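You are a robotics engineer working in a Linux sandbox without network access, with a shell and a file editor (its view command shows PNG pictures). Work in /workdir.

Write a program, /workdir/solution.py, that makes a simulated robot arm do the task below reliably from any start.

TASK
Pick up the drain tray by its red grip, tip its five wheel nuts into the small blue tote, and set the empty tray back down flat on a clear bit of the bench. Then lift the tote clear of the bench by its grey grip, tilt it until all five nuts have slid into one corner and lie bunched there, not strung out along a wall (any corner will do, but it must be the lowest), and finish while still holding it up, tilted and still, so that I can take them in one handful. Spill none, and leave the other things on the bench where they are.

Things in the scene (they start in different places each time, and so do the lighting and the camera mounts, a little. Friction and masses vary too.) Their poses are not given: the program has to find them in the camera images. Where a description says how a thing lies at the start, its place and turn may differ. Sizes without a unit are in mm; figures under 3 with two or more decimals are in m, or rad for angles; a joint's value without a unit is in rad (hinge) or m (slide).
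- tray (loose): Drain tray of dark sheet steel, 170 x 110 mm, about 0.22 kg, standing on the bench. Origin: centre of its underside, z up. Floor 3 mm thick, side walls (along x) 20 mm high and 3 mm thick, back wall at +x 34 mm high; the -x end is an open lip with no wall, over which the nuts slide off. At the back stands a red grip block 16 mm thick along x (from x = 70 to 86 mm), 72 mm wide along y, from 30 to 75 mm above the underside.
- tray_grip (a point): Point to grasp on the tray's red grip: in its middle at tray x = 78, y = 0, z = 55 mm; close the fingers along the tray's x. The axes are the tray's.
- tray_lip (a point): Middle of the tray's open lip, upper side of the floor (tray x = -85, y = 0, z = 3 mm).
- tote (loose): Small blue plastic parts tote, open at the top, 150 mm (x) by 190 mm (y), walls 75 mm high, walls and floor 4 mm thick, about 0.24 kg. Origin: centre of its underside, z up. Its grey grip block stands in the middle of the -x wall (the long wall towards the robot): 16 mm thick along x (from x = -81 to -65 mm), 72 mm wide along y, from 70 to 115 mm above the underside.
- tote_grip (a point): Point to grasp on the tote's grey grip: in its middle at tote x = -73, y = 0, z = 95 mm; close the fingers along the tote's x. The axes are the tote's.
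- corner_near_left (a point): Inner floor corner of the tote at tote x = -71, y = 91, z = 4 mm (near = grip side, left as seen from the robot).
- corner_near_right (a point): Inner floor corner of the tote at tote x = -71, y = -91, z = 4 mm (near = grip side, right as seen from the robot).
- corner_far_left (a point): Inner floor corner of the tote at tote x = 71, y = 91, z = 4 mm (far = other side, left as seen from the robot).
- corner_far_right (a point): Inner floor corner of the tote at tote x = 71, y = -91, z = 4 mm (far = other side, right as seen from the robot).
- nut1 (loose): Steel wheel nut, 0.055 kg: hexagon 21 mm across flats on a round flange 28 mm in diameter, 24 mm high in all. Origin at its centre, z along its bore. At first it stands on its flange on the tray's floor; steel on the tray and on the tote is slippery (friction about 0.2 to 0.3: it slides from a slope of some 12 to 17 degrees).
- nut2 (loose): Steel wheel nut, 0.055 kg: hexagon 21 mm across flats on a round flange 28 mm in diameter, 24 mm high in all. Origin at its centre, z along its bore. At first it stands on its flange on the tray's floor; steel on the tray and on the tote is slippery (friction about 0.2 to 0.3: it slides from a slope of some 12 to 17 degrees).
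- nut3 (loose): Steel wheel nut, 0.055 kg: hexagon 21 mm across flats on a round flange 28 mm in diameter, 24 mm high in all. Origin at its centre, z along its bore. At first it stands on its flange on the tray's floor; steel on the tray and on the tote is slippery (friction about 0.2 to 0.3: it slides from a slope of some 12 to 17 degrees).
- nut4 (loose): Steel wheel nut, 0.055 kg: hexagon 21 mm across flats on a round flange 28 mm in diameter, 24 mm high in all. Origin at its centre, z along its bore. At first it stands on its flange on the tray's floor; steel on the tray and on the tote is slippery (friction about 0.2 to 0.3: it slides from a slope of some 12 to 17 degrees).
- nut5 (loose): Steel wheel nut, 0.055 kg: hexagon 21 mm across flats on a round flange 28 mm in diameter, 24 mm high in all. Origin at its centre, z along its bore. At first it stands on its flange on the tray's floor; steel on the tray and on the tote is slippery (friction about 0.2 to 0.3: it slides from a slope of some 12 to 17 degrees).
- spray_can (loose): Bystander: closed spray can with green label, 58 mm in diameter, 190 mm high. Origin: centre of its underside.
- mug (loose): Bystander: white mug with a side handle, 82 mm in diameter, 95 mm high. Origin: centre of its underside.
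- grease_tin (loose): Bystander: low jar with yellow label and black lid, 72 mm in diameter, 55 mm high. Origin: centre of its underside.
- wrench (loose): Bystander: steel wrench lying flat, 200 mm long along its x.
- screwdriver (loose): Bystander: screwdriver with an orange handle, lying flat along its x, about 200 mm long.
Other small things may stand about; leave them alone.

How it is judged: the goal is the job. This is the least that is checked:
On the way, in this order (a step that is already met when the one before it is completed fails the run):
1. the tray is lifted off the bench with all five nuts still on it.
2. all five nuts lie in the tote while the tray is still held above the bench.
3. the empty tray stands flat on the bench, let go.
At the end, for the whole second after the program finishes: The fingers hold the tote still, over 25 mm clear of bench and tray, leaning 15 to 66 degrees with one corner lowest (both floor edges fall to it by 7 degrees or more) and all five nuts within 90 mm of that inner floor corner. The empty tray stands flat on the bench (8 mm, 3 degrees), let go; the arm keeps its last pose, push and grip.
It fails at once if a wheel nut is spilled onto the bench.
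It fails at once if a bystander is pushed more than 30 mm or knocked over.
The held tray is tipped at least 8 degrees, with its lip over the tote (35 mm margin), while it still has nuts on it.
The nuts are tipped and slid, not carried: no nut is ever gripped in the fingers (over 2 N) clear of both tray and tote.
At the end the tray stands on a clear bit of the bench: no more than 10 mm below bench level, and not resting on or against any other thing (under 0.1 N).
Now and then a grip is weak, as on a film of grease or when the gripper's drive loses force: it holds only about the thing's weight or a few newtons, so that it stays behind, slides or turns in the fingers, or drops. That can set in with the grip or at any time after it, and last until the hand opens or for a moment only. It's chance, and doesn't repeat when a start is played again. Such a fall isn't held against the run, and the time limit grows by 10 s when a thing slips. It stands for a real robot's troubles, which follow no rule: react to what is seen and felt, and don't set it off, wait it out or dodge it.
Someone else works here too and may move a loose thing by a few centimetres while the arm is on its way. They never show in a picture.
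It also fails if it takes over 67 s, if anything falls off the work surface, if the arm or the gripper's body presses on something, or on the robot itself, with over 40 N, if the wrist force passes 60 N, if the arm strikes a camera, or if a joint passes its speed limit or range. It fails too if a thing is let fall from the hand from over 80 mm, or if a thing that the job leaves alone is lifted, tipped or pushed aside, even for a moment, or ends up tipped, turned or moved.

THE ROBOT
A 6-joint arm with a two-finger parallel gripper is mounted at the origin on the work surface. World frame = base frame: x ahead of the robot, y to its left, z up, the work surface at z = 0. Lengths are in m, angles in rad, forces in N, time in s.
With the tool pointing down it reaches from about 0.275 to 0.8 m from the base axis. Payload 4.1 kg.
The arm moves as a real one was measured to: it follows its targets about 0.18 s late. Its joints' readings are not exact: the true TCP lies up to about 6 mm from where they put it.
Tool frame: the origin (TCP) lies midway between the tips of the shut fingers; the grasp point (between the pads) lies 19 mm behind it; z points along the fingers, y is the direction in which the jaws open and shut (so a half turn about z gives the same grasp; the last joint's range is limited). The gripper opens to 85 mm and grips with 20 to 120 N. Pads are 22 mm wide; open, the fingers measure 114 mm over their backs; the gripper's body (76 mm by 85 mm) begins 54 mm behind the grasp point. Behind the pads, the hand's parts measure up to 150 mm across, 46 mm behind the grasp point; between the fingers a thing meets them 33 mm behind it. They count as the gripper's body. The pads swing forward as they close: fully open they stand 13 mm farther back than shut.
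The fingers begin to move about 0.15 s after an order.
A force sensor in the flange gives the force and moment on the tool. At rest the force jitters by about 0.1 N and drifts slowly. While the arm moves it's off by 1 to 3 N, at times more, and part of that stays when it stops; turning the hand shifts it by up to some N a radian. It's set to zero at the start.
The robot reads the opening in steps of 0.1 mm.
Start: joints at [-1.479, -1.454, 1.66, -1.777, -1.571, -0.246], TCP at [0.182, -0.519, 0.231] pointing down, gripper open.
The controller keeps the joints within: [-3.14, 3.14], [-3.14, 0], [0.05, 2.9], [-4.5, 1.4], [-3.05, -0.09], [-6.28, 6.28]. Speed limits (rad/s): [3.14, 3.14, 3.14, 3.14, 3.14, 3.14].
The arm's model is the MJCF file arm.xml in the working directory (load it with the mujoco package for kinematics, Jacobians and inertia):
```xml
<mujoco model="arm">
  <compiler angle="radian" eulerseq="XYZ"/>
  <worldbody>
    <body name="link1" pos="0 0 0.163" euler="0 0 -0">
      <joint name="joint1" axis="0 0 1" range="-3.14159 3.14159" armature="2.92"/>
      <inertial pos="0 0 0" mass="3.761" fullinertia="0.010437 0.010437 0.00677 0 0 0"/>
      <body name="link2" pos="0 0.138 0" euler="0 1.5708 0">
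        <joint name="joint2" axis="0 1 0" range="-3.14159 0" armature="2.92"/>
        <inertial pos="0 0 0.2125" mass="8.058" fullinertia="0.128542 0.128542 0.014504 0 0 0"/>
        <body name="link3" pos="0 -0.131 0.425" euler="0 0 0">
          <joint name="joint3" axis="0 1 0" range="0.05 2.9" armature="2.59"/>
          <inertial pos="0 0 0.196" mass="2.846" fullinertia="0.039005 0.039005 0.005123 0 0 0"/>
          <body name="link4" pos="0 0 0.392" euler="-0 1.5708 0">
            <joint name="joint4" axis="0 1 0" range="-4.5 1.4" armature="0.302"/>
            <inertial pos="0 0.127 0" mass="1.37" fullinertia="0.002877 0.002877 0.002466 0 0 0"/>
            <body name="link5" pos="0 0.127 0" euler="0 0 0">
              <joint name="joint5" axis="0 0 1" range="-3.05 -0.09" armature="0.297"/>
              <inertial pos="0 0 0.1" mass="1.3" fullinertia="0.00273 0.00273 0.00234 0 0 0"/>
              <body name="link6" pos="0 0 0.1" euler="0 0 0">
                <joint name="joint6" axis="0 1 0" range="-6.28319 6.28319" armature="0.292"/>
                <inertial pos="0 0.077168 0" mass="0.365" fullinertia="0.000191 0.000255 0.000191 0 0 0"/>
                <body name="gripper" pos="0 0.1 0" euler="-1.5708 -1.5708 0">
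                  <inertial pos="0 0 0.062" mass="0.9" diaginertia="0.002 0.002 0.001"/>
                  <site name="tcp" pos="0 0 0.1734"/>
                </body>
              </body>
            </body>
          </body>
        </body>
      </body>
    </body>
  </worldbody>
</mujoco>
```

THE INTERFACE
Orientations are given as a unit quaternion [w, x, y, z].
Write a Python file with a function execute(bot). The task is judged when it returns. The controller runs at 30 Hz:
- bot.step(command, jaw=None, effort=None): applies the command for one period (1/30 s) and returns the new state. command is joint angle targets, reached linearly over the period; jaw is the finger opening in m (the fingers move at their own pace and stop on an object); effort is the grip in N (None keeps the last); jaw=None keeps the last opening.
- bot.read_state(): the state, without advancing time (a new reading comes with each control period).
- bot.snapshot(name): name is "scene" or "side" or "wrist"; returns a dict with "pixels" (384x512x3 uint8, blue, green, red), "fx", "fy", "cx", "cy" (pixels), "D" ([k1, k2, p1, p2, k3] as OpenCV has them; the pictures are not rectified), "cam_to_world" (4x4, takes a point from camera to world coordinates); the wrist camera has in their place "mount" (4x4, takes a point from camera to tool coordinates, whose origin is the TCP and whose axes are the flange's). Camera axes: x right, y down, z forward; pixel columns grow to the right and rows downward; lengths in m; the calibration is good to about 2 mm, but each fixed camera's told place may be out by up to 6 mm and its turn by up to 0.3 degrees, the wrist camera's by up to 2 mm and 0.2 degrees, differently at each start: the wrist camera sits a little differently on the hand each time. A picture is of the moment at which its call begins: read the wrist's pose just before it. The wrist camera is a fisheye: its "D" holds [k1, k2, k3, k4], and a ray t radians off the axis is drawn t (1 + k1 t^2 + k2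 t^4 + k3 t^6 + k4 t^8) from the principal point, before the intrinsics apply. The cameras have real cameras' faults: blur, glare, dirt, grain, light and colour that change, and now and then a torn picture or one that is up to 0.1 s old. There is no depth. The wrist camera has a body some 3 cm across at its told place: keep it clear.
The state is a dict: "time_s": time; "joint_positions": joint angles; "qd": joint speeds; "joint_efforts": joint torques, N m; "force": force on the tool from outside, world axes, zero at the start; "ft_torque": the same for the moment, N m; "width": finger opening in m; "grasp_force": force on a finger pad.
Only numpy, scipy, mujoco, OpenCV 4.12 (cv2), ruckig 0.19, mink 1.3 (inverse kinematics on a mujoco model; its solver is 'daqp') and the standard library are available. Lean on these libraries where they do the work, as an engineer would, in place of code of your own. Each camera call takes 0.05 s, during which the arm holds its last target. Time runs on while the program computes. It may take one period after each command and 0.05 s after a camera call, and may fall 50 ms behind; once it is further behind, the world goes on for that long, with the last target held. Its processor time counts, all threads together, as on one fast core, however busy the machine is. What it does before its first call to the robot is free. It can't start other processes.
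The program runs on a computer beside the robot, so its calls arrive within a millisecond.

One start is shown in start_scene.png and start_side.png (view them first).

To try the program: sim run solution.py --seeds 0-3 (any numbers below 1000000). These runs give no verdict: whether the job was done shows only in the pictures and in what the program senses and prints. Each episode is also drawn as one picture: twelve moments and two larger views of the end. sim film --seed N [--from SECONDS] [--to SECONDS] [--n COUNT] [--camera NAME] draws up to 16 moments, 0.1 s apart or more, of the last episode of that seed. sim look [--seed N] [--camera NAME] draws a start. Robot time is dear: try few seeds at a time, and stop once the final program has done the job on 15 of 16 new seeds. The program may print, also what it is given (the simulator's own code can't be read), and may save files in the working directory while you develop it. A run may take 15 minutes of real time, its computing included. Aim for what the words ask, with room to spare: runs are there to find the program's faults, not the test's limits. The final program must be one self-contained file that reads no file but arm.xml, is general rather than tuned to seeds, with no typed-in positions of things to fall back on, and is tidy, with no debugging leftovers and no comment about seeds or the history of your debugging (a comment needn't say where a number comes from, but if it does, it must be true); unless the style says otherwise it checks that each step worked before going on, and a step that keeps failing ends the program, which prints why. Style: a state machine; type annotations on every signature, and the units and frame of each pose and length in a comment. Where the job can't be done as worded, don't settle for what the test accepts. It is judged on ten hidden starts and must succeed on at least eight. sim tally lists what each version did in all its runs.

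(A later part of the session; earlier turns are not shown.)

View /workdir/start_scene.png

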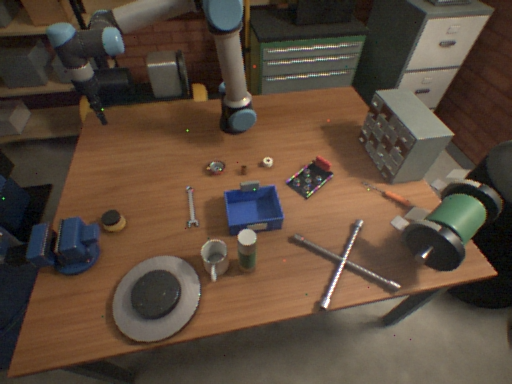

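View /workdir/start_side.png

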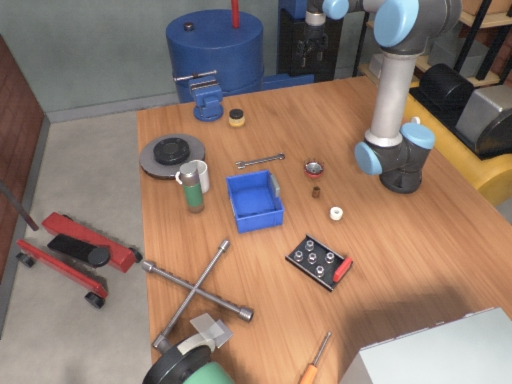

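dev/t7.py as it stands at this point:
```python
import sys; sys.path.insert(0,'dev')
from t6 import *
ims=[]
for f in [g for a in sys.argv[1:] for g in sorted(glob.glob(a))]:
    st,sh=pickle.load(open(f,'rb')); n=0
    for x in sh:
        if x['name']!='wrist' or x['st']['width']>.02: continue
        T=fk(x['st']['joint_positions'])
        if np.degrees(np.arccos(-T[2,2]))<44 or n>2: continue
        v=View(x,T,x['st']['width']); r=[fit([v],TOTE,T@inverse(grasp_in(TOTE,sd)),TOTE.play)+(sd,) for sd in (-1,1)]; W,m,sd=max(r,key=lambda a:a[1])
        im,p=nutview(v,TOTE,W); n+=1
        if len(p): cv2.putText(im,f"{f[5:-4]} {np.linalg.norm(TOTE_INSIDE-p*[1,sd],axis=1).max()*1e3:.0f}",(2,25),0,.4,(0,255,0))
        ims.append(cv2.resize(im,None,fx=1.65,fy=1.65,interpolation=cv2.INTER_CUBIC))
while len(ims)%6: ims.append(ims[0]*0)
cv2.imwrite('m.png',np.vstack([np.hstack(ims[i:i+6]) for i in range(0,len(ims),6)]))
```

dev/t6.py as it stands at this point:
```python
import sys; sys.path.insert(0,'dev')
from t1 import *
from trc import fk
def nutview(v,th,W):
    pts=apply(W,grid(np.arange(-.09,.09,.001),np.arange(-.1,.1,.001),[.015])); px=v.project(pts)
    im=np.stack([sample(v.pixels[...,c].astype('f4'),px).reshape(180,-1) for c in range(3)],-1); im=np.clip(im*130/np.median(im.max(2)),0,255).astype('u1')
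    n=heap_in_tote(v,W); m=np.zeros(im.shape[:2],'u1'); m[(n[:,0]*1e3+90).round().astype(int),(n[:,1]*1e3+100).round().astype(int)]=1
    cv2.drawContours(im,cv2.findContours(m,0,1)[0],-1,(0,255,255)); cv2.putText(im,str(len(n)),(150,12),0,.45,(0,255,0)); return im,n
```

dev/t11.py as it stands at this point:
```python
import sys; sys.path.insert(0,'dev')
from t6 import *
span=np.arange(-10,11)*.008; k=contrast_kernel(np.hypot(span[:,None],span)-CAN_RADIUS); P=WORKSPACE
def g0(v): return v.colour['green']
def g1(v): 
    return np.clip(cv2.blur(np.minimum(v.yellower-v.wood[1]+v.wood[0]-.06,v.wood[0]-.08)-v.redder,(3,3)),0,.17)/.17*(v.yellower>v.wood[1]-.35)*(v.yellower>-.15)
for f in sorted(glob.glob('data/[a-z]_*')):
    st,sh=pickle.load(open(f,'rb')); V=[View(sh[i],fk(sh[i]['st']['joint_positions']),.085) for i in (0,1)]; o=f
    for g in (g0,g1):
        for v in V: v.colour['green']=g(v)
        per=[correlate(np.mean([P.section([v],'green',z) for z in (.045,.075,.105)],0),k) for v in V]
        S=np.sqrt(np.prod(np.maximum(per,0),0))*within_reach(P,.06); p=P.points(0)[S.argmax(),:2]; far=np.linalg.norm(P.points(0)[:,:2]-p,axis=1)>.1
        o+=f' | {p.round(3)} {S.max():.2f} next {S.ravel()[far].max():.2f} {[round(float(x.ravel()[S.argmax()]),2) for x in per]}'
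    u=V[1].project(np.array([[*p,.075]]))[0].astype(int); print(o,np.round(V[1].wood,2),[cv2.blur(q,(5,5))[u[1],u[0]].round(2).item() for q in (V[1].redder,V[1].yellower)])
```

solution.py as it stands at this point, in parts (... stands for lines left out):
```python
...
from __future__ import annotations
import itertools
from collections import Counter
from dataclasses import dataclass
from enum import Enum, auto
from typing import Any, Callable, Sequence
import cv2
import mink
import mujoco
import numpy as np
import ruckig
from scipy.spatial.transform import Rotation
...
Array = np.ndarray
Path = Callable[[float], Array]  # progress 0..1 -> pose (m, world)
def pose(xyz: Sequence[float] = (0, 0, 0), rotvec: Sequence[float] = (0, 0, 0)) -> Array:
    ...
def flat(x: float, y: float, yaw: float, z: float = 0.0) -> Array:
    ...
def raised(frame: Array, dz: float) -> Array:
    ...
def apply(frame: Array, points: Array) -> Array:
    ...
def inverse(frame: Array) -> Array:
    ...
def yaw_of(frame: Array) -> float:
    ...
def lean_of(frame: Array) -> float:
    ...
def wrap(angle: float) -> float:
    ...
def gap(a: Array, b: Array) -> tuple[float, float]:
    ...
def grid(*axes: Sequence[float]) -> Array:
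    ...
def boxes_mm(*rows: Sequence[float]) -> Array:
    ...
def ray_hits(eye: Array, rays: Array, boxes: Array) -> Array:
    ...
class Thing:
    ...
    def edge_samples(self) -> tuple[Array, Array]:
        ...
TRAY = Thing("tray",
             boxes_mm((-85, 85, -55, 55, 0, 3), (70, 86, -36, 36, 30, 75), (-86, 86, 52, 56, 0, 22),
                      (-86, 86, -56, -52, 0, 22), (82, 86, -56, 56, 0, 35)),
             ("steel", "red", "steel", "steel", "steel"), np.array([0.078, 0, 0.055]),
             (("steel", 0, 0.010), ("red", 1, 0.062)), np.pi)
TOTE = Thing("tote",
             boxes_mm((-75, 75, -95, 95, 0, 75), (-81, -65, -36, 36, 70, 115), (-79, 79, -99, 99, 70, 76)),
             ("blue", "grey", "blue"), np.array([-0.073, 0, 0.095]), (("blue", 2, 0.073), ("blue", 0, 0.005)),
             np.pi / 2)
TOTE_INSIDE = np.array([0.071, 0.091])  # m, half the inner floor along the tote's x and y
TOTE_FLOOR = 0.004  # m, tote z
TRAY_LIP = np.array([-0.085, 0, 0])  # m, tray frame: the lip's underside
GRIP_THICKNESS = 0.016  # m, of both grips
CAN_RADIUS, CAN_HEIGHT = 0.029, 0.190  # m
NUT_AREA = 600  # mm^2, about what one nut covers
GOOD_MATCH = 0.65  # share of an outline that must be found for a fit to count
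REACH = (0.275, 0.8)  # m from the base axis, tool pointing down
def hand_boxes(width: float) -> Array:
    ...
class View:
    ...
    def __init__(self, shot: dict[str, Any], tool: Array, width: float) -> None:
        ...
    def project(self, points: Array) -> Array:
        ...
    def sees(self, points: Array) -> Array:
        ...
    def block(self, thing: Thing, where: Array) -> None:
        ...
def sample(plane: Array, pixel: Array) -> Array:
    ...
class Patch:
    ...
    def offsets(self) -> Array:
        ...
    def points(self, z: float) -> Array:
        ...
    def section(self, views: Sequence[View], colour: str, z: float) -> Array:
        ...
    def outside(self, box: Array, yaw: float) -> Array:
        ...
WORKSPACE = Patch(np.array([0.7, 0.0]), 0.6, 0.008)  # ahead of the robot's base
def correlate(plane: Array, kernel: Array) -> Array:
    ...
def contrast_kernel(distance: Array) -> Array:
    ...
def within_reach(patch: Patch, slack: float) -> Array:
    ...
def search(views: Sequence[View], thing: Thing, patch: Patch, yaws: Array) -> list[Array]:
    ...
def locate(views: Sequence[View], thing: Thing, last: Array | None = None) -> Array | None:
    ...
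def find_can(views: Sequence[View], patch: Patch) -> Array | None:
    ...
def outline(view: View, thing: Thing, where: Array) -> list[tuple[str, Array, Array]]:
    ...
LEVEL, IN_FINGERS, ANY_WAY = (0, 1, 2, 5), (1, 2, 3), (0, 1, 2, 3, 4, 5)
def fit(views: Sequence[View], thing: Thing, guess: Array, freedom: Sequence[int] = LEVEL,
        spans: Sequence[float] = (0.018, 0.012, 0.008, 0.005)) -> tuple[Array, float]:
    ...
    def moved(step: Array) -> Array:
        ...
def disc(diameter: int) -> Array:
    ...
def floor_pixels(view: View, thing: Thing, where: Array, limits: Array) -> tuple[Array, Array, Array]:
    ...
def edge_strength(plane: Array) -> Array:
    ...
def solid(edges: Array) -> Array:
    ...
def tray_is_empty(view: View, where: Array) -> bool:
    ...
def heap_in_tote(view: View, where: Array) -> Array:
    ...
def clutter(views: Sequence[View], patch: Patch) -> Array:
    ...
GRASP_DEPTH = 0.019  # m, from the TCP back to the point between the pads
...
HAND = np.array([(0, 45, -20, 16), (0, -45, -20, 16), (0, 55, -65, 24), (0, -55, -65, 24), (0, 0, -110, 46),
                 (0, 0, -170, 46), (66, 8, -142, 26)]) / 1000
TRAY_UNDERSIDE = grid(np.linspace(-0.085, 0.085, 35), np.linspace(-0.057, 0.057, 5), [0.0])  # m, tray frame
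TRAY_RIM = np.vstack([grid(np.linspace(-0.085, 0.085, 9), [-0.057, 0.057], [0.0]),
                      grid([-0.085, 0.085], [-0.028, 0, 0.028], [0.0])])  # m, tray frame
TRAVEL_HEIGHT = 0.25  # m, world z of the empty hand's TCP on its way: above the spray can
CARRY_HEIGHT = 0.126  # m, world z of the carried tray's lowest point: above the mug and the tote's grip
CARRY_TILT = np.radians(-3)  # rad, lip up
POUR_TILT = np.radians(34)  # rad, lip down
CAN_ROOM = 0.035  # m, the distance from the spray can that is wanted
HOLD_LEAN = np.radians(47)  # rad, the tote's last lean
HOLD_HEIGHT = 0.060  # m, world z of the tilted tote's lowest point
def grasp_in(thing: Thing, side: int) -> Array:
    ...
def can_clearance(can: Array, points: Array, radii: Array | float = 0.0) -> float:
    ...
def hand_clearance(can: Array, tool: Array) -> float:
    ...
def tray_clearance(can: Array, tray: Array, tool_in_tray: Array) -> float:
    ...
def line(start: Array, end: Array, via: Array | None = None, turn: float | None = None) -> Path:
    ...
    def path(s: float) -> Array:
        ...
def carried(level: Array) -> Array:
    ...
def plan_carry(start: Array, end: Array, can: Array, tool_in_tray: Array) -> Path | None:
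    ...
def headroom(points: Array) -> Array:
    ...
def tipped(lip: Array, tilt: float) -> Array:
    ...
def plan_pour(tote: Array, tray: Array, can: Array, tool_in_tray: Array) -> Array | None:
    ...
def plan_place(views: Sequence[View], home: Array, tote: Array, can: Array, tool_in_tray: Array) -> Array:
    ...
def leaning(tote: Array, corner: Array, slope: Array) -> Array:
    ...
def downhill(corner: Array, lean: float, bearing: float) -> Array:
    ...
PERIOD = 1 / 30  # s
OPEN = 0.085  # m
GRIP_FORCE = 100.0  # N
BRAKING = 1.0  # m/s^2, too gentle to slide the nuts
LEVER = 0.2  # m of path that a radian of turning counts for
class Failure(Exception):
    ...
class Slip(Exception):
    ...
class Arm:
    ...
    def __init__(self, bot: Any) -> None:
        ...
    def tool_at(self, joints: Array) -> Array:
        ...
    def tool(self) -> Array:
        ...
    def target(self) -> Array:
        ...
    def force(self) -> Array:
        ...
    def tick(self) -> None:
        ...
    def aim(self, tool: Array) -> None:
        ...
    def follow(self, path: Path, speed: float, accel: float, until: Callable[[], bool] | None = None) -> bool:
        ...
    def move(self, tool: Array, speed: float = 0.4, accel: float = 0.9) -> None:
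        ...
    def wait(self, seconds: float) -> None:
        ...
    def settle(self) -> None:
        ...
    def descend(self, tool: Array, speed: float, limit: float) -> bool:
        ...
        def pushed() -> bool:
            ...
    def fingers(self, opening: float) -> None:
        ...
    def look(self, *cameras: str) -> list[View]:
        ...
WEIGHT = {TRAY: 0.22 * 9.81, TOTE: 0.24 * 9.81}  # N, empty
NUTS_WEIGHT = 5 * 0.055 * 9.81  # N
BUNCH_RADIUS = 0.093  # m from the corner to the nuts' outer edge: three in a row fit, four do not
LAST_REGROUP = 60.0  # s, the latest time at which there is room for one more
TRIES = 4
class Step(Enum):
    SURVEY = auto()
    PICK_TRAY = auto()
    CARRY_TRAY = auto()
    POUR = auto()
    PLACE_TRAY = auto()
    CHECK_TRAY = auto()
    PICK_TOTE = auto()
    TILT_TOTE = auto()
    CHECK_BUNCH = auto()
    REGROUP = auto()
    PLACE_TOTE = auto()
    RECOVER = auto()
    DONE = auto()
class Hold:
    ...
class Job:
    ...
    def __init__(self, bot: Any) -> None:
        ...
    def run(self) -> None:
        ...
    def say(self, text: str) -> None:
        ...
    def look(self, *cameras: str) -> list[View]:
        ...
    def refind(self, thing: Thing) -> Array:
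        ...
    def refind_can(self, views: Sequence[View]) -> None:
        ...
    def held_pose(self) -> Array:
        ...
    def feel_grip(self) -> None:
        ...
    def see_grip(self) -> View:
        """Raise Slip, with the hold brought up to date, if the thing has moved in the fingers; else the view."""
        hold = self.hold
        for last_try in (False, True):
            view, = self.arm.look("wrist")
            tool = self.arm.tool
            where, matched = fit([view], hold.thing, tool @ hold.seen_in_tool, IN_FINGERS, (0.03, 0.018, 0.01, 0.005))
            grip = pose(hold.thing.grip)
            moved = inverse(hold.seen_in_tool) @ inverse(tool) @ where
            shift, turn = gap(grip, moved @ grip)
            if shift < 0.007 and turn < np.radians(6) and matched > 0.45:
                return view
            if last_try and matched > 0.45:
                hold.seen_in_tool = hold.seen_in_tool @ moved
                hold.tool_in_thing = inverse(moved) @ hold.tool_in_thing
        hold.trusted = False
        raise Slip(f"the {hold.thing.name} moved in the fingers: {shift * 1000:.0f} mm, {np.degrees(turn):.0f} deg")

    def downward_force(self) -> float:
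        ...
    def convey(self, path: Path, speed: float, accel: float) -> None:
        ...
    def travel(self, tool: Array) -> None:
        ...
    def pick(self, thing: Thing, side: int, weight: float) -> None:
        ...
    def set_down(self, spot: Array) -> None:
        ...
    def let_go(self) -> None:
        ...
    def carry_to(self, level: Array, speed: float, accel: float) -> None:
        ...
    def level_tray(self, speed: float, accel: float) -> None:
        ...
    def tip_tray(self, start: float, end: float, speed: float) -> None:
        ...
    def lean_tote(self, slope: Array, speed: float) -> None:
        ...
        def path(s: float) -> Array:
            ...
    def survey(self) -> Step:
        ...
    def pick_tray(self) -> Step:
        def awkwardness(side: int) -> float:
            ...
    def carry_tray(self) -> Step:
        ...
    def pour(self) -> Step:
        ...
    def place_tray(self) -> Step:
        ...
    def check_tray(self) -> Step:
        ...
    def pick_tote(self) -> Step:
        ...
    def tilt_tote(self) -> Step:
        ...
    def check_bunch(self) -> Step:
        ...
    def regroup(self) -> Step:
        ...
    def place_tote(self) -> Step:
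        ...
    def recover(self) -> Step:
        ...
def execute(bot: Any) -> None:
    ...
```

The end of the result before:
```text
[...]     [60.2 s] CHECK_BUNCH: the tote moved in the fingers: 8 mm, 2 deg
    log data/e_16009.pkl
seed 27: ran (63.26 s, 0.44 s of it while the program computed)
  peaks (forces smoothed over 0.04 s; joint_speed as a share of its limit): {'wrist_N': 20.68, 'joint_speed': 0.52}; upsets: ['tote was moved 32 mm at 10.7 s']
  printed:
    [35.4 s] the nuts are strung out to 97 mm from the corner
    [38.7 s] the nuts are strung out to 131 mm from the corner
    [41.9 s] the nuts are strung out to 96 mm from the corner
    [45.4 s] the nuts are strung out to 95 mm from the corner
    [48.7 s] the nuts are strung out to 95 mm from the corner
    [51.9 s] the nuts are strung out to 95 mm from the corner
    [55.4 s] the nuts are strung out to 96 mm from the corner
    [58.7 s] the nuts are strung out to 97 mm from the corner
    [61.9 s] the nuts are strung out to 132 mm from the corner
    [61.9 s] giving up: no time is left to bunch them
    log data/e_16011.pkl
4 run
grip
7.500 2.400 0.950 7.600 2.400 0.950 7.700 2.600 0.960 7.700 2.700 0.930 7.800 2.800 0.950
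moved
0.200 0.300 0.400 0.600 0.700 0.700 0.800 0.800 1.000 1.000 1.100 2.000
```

```bash
cd /workdir; sed -i 's/n>2/n>3/' dev/t7.py; python dev/t7.py 'data/e_*'; cp m.png m2.png; cat > dev/t14.py <<'E'
import sys; sys.path.insert(0,'dev')
from t6 import *
st,sh=pickle.load(open('data/e_16009.pkl','rb')); ims=[]; ref=None
for x in sh:
    if x['name']=='wrist' and 27<x['st']['time_s']<34 and x['st']['width']<.02:
        T=fk(x['st']['joint_positions']); v=View(x,T,x['st']['width']); G=inverse(grasp_in(TOTE,-1)); A,m=fit([v],TOTE,T@G,TOTE.play); print(x['st']['time_s'],s(inverse(T@G)@A),m); ims.append(draw(v,[(TOTE,A)])[:,:640])
cv2.imwrite('m.png',np.hstack(ims[:3]))
E
python dev/t14.py
```

View /workdir/m.png

View /workdir/m2.png

```text
29.4417 (0.0,1.3,4.6|-0.0,1.3) 0.9629629629629629
30.525 (0.0,0.0,2.2|0.0,0.4) 0.9636363636363636
33.6083 (0.0,-6.9,-1.6|0.0,1.0) 0.9642857142857143
33.6583 (0.0,-7.0,-1.5|-0.0,1.1) 0.9464285714285714
33.8083 (0.0,-7.0,-1.8|-0.0,1.1) 0.9464285714285714
```

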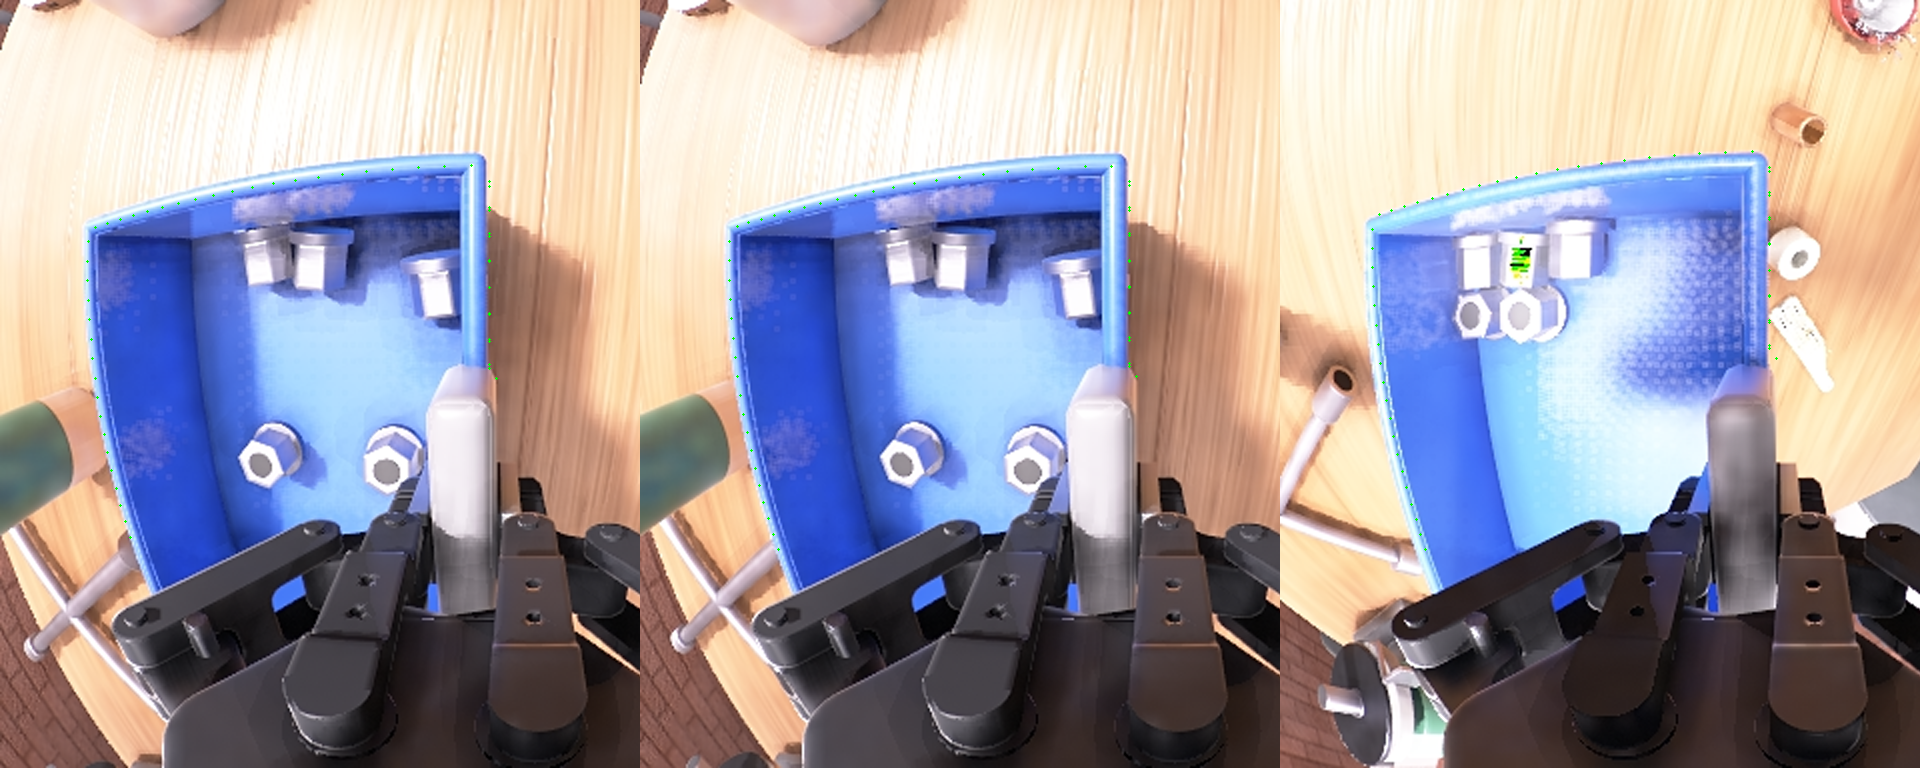

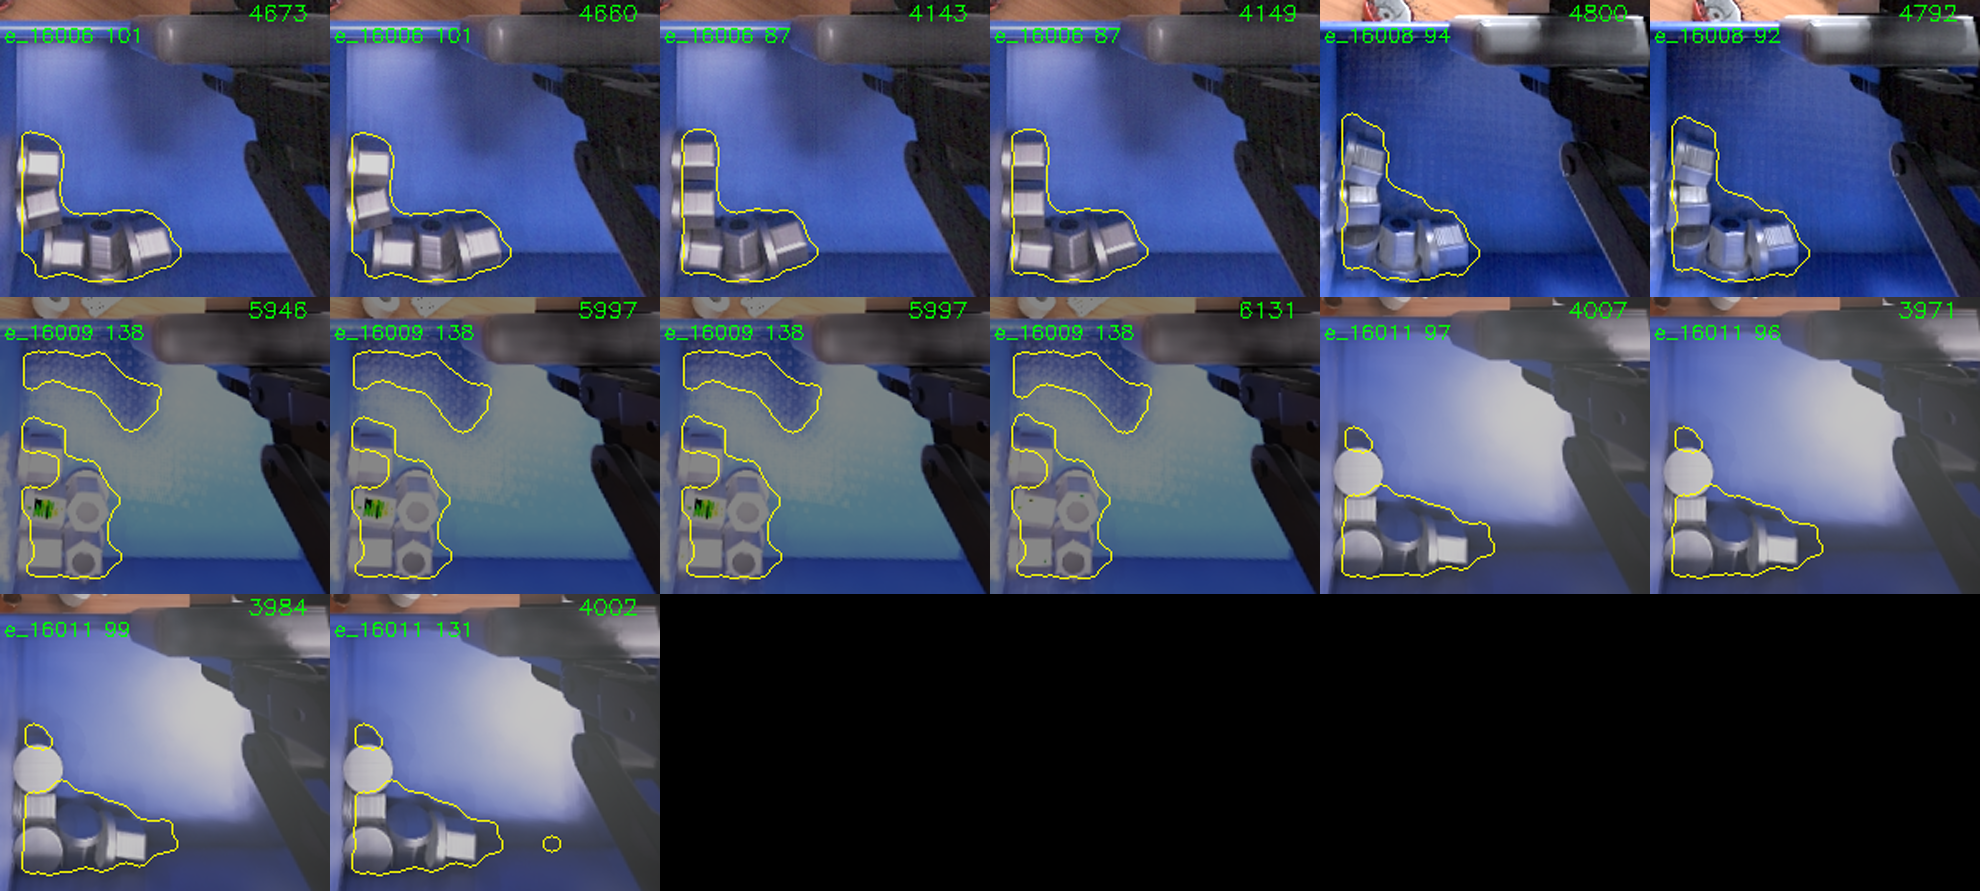

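```bash
cd /workdir; python - <<'E'
s=open('dev/src.py').read()
def rep(a,b):
    global s
    assert s.count(a)>=1,a
    s=s.replace(a,b)
rep("blue = np.clip(-self.yellower - 0.3 * self.redder, -0.2, 0.5) / 0.5","bluer = -self.yellower - 0.6 * self.redder")
rep('"blue": blue,','"blue": np.clip(bluer / 0.3, -0.5, 1),')
rep("(1 - np.clip(2 * blue - 0.8, 0, 1))","np.clip(1.8 - 4 * bluer, 0, 1)")
rep("slack=0.006","slack=0.010"); rep("turn < np.radians(4)","turn < np.radians(6)")
open('dev/src.py','w').write(s)
E
python dev/t14.py
cat > dev/cache.py <<'E'
import sys; sys.path.insert(0,'dev')
from t6 import *
import os
C=pickle.load(open('dev/finals.pkl','rb')) if os.path.exists('dev/finals.pkl') else {}
for f in sorted(glob.glob('data/[a-z]_*')):
    if f in C: continue
    st,sh=pickle.load(open(f,'rb')); L=[]; last=-9
    for x in sh:
        if x['name']!='wrist' or x['st']['width']>.02: continue
        T=fk(x['st']['joint_positions']); v=View(x,T,x['st']['width'])
        if np.degrees(np.arccos(-T[2,2]))<44 or x['st']['time_s']-last<2 or (v.colour['red'][200:260,215:250]>.4).mean()>.15: continue
        last=x['st']['time_s']; W,m,sd=max([fit([v],TOTE,T@inverse(grasp_in(TOTE,sd)),TOTE.play)+(sd,) for sd in (-1,1)],key=lambda a:a[1]); L.append((x,T,W,sd))
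    C[f]=L
pickle.dump(C,open('dev/finals.pkl','wb')); print({k[5:-4]:len(v) for k,v in C.items()})
E
python dev/cache.py
cat > dev/t15.py <<'E'
import sys; sys.path.insert(0,'dev')
from t6 import *
def nuts(view,where,corner):
    spots,pixel,seen=floor_pixels(view,TOTE,where,np.array([(-62,86),(-94,94)]))
    light=cv2.medianBlur(sample(view.light,pixel),5); blue=cv2.medianBlur(sample(-view.yellower-view.redder/2,pixel),5)
    blue=blue/max(float(np.median(blue[seen>0])),.25)
    span=np.arange(-17,18.); u,v=np.meshgrid(span,span,indexing='ij'); r=np.hypot(u,v)+1e-9
    ring=np.exp(-((r-13)/2.5)**2); ring/=ring.sum()
    gs=[np.gradient(cv2.GaussianBlur(p,(0,0),1.2)) for p in (light,blue)]
    xx,xy,yy=[sum(g[i]*g[j] for g in gs)*seen for i,j in((0,0),(0,1),(1,1))]
    norm=np.sqrt(xx+yy)+.04
    # radial edge evidence by sector
    sect=[]
    for a in np.arange(8)*np.pi/4:
        c,s_=np.cos(a),np.sin(a); e=np.sqrt(np.maximum(c*c*xx+2*c*s_*xy+s_*s_*yy,0))/norm
        k=ring*((u*c+v*s_)/r>np.cos(np.pi/8)); sect.append(correlate(e.astype('f4'),k/k.sum()))
    score=np.sort(sect,0)[1:7].mean(0)
    inner=(r<11)/(r<11).sum(); score=score+.3*correlate((np.sqrt(xx+yy)/norm).astype('f4'),inner)
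    d=TOTE_INSIDE-spots[...,:2]*corner
    score=score*(np.abs(spots[...,:2])<TOTE_INSIDE-.007).all(-1)*seen
    S=score.copy(); out=[]
    for i in range(6):
        k=np.unravel_index(score.argmax(),score.shape); out.append((spots[k][:2],score[k])); score[np.linalg.norm(spots-spots[k],axis=-1)<.023]=0
    return out,S
C=pickle.load(open('dev/finals.pkl','rb')); ims=[]
for f,L in C.items():
  for x,T,W,sd in L[:2 if f[5:12] in('b_13154','e_16006') else 1]:
    v=View(x,T,x['st']['width']); px=v.project(apply(W,grid(np.arange(-.07,.09,.001),np.arange(-.1,.1,.001),[.015])))
    im=np.stack([sample(v.pixels[...,c].astype('f4'),px).reshape(160,-1) for c in range(3)],-1); im=np.clip(im*150/np.median(im.max(2)),0,255).astype('u1'); im=cv2.resize(im,None,fx=2,fy=2,interpolation=2)
    o,S=nuts(v,W,np.array([1,sd]))
    for i,(p,sc) in enumerate(o):
        c=(int(p[1]*2e3+200),int(p[0]*2e3+140)); cv2.circle(im,c,26,(0,255,255) if i<5 else (0,0,255)); cv2.putText(im,f'{sc*100:.0f}',(c[0]-10,c[1]+4),0,.45,(0,0,255) if i==5 else (0,255,0))
    cv2.putText(im,f"{f[5:-4]} {max(np.linalg.norm(TOTE_INSIDE-p*[1,sd]) for p,_ in o[:5])*1e3:.0f}",(120,15),0,.5,(0,255,0)); ims.append(im if sd<0 else im)
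while len(ims)%5: ims.append(ims[0]*0)
cv2.imwrite('m.png',np.vstack([np.hstack(ims[i:i+5]) for i in range(0,len(ims),5)]))
E
python dev/t15.py
```

View /workdir/m.png

```text
29.4417 (-0.0,-0.2,5.0|-0.0,0.4) 0.8888888888888888
30.525 (0.0,-0.5,3.7|0.0,0.3) 0.8909090909090909
33.6083 (0.0,-5.4,0.5|0.0,0.0) 0.9642857142857143
33.6583 (0.0,-5.4,0.5|-0.0,0.0) 0.9642857142857143
33.8083 (0.0,-5.4,0.5|-0.0,0.0) 0.9642857142857143
{'a_9375': 1, 'a_9376': 1, 'b_13152': 1, 'b_13153': 10, 'b_13154': 9, 'b_13156': 2, 'c_22184': 1, 'c_22186': 0, 'c_22187': 2, 'c_22189': 1, 'd_2870': 0, 'd_2932': 1, 'd_29409': 1, 'd_29410': 1, 'd_29411': 0, 'd_29413': 1, 'd_4204': 1, 'd_7810': 1, 'e_16006': 2, 'e_16008': 1, 'e_16009': 3, 'e_16011': 9}
```

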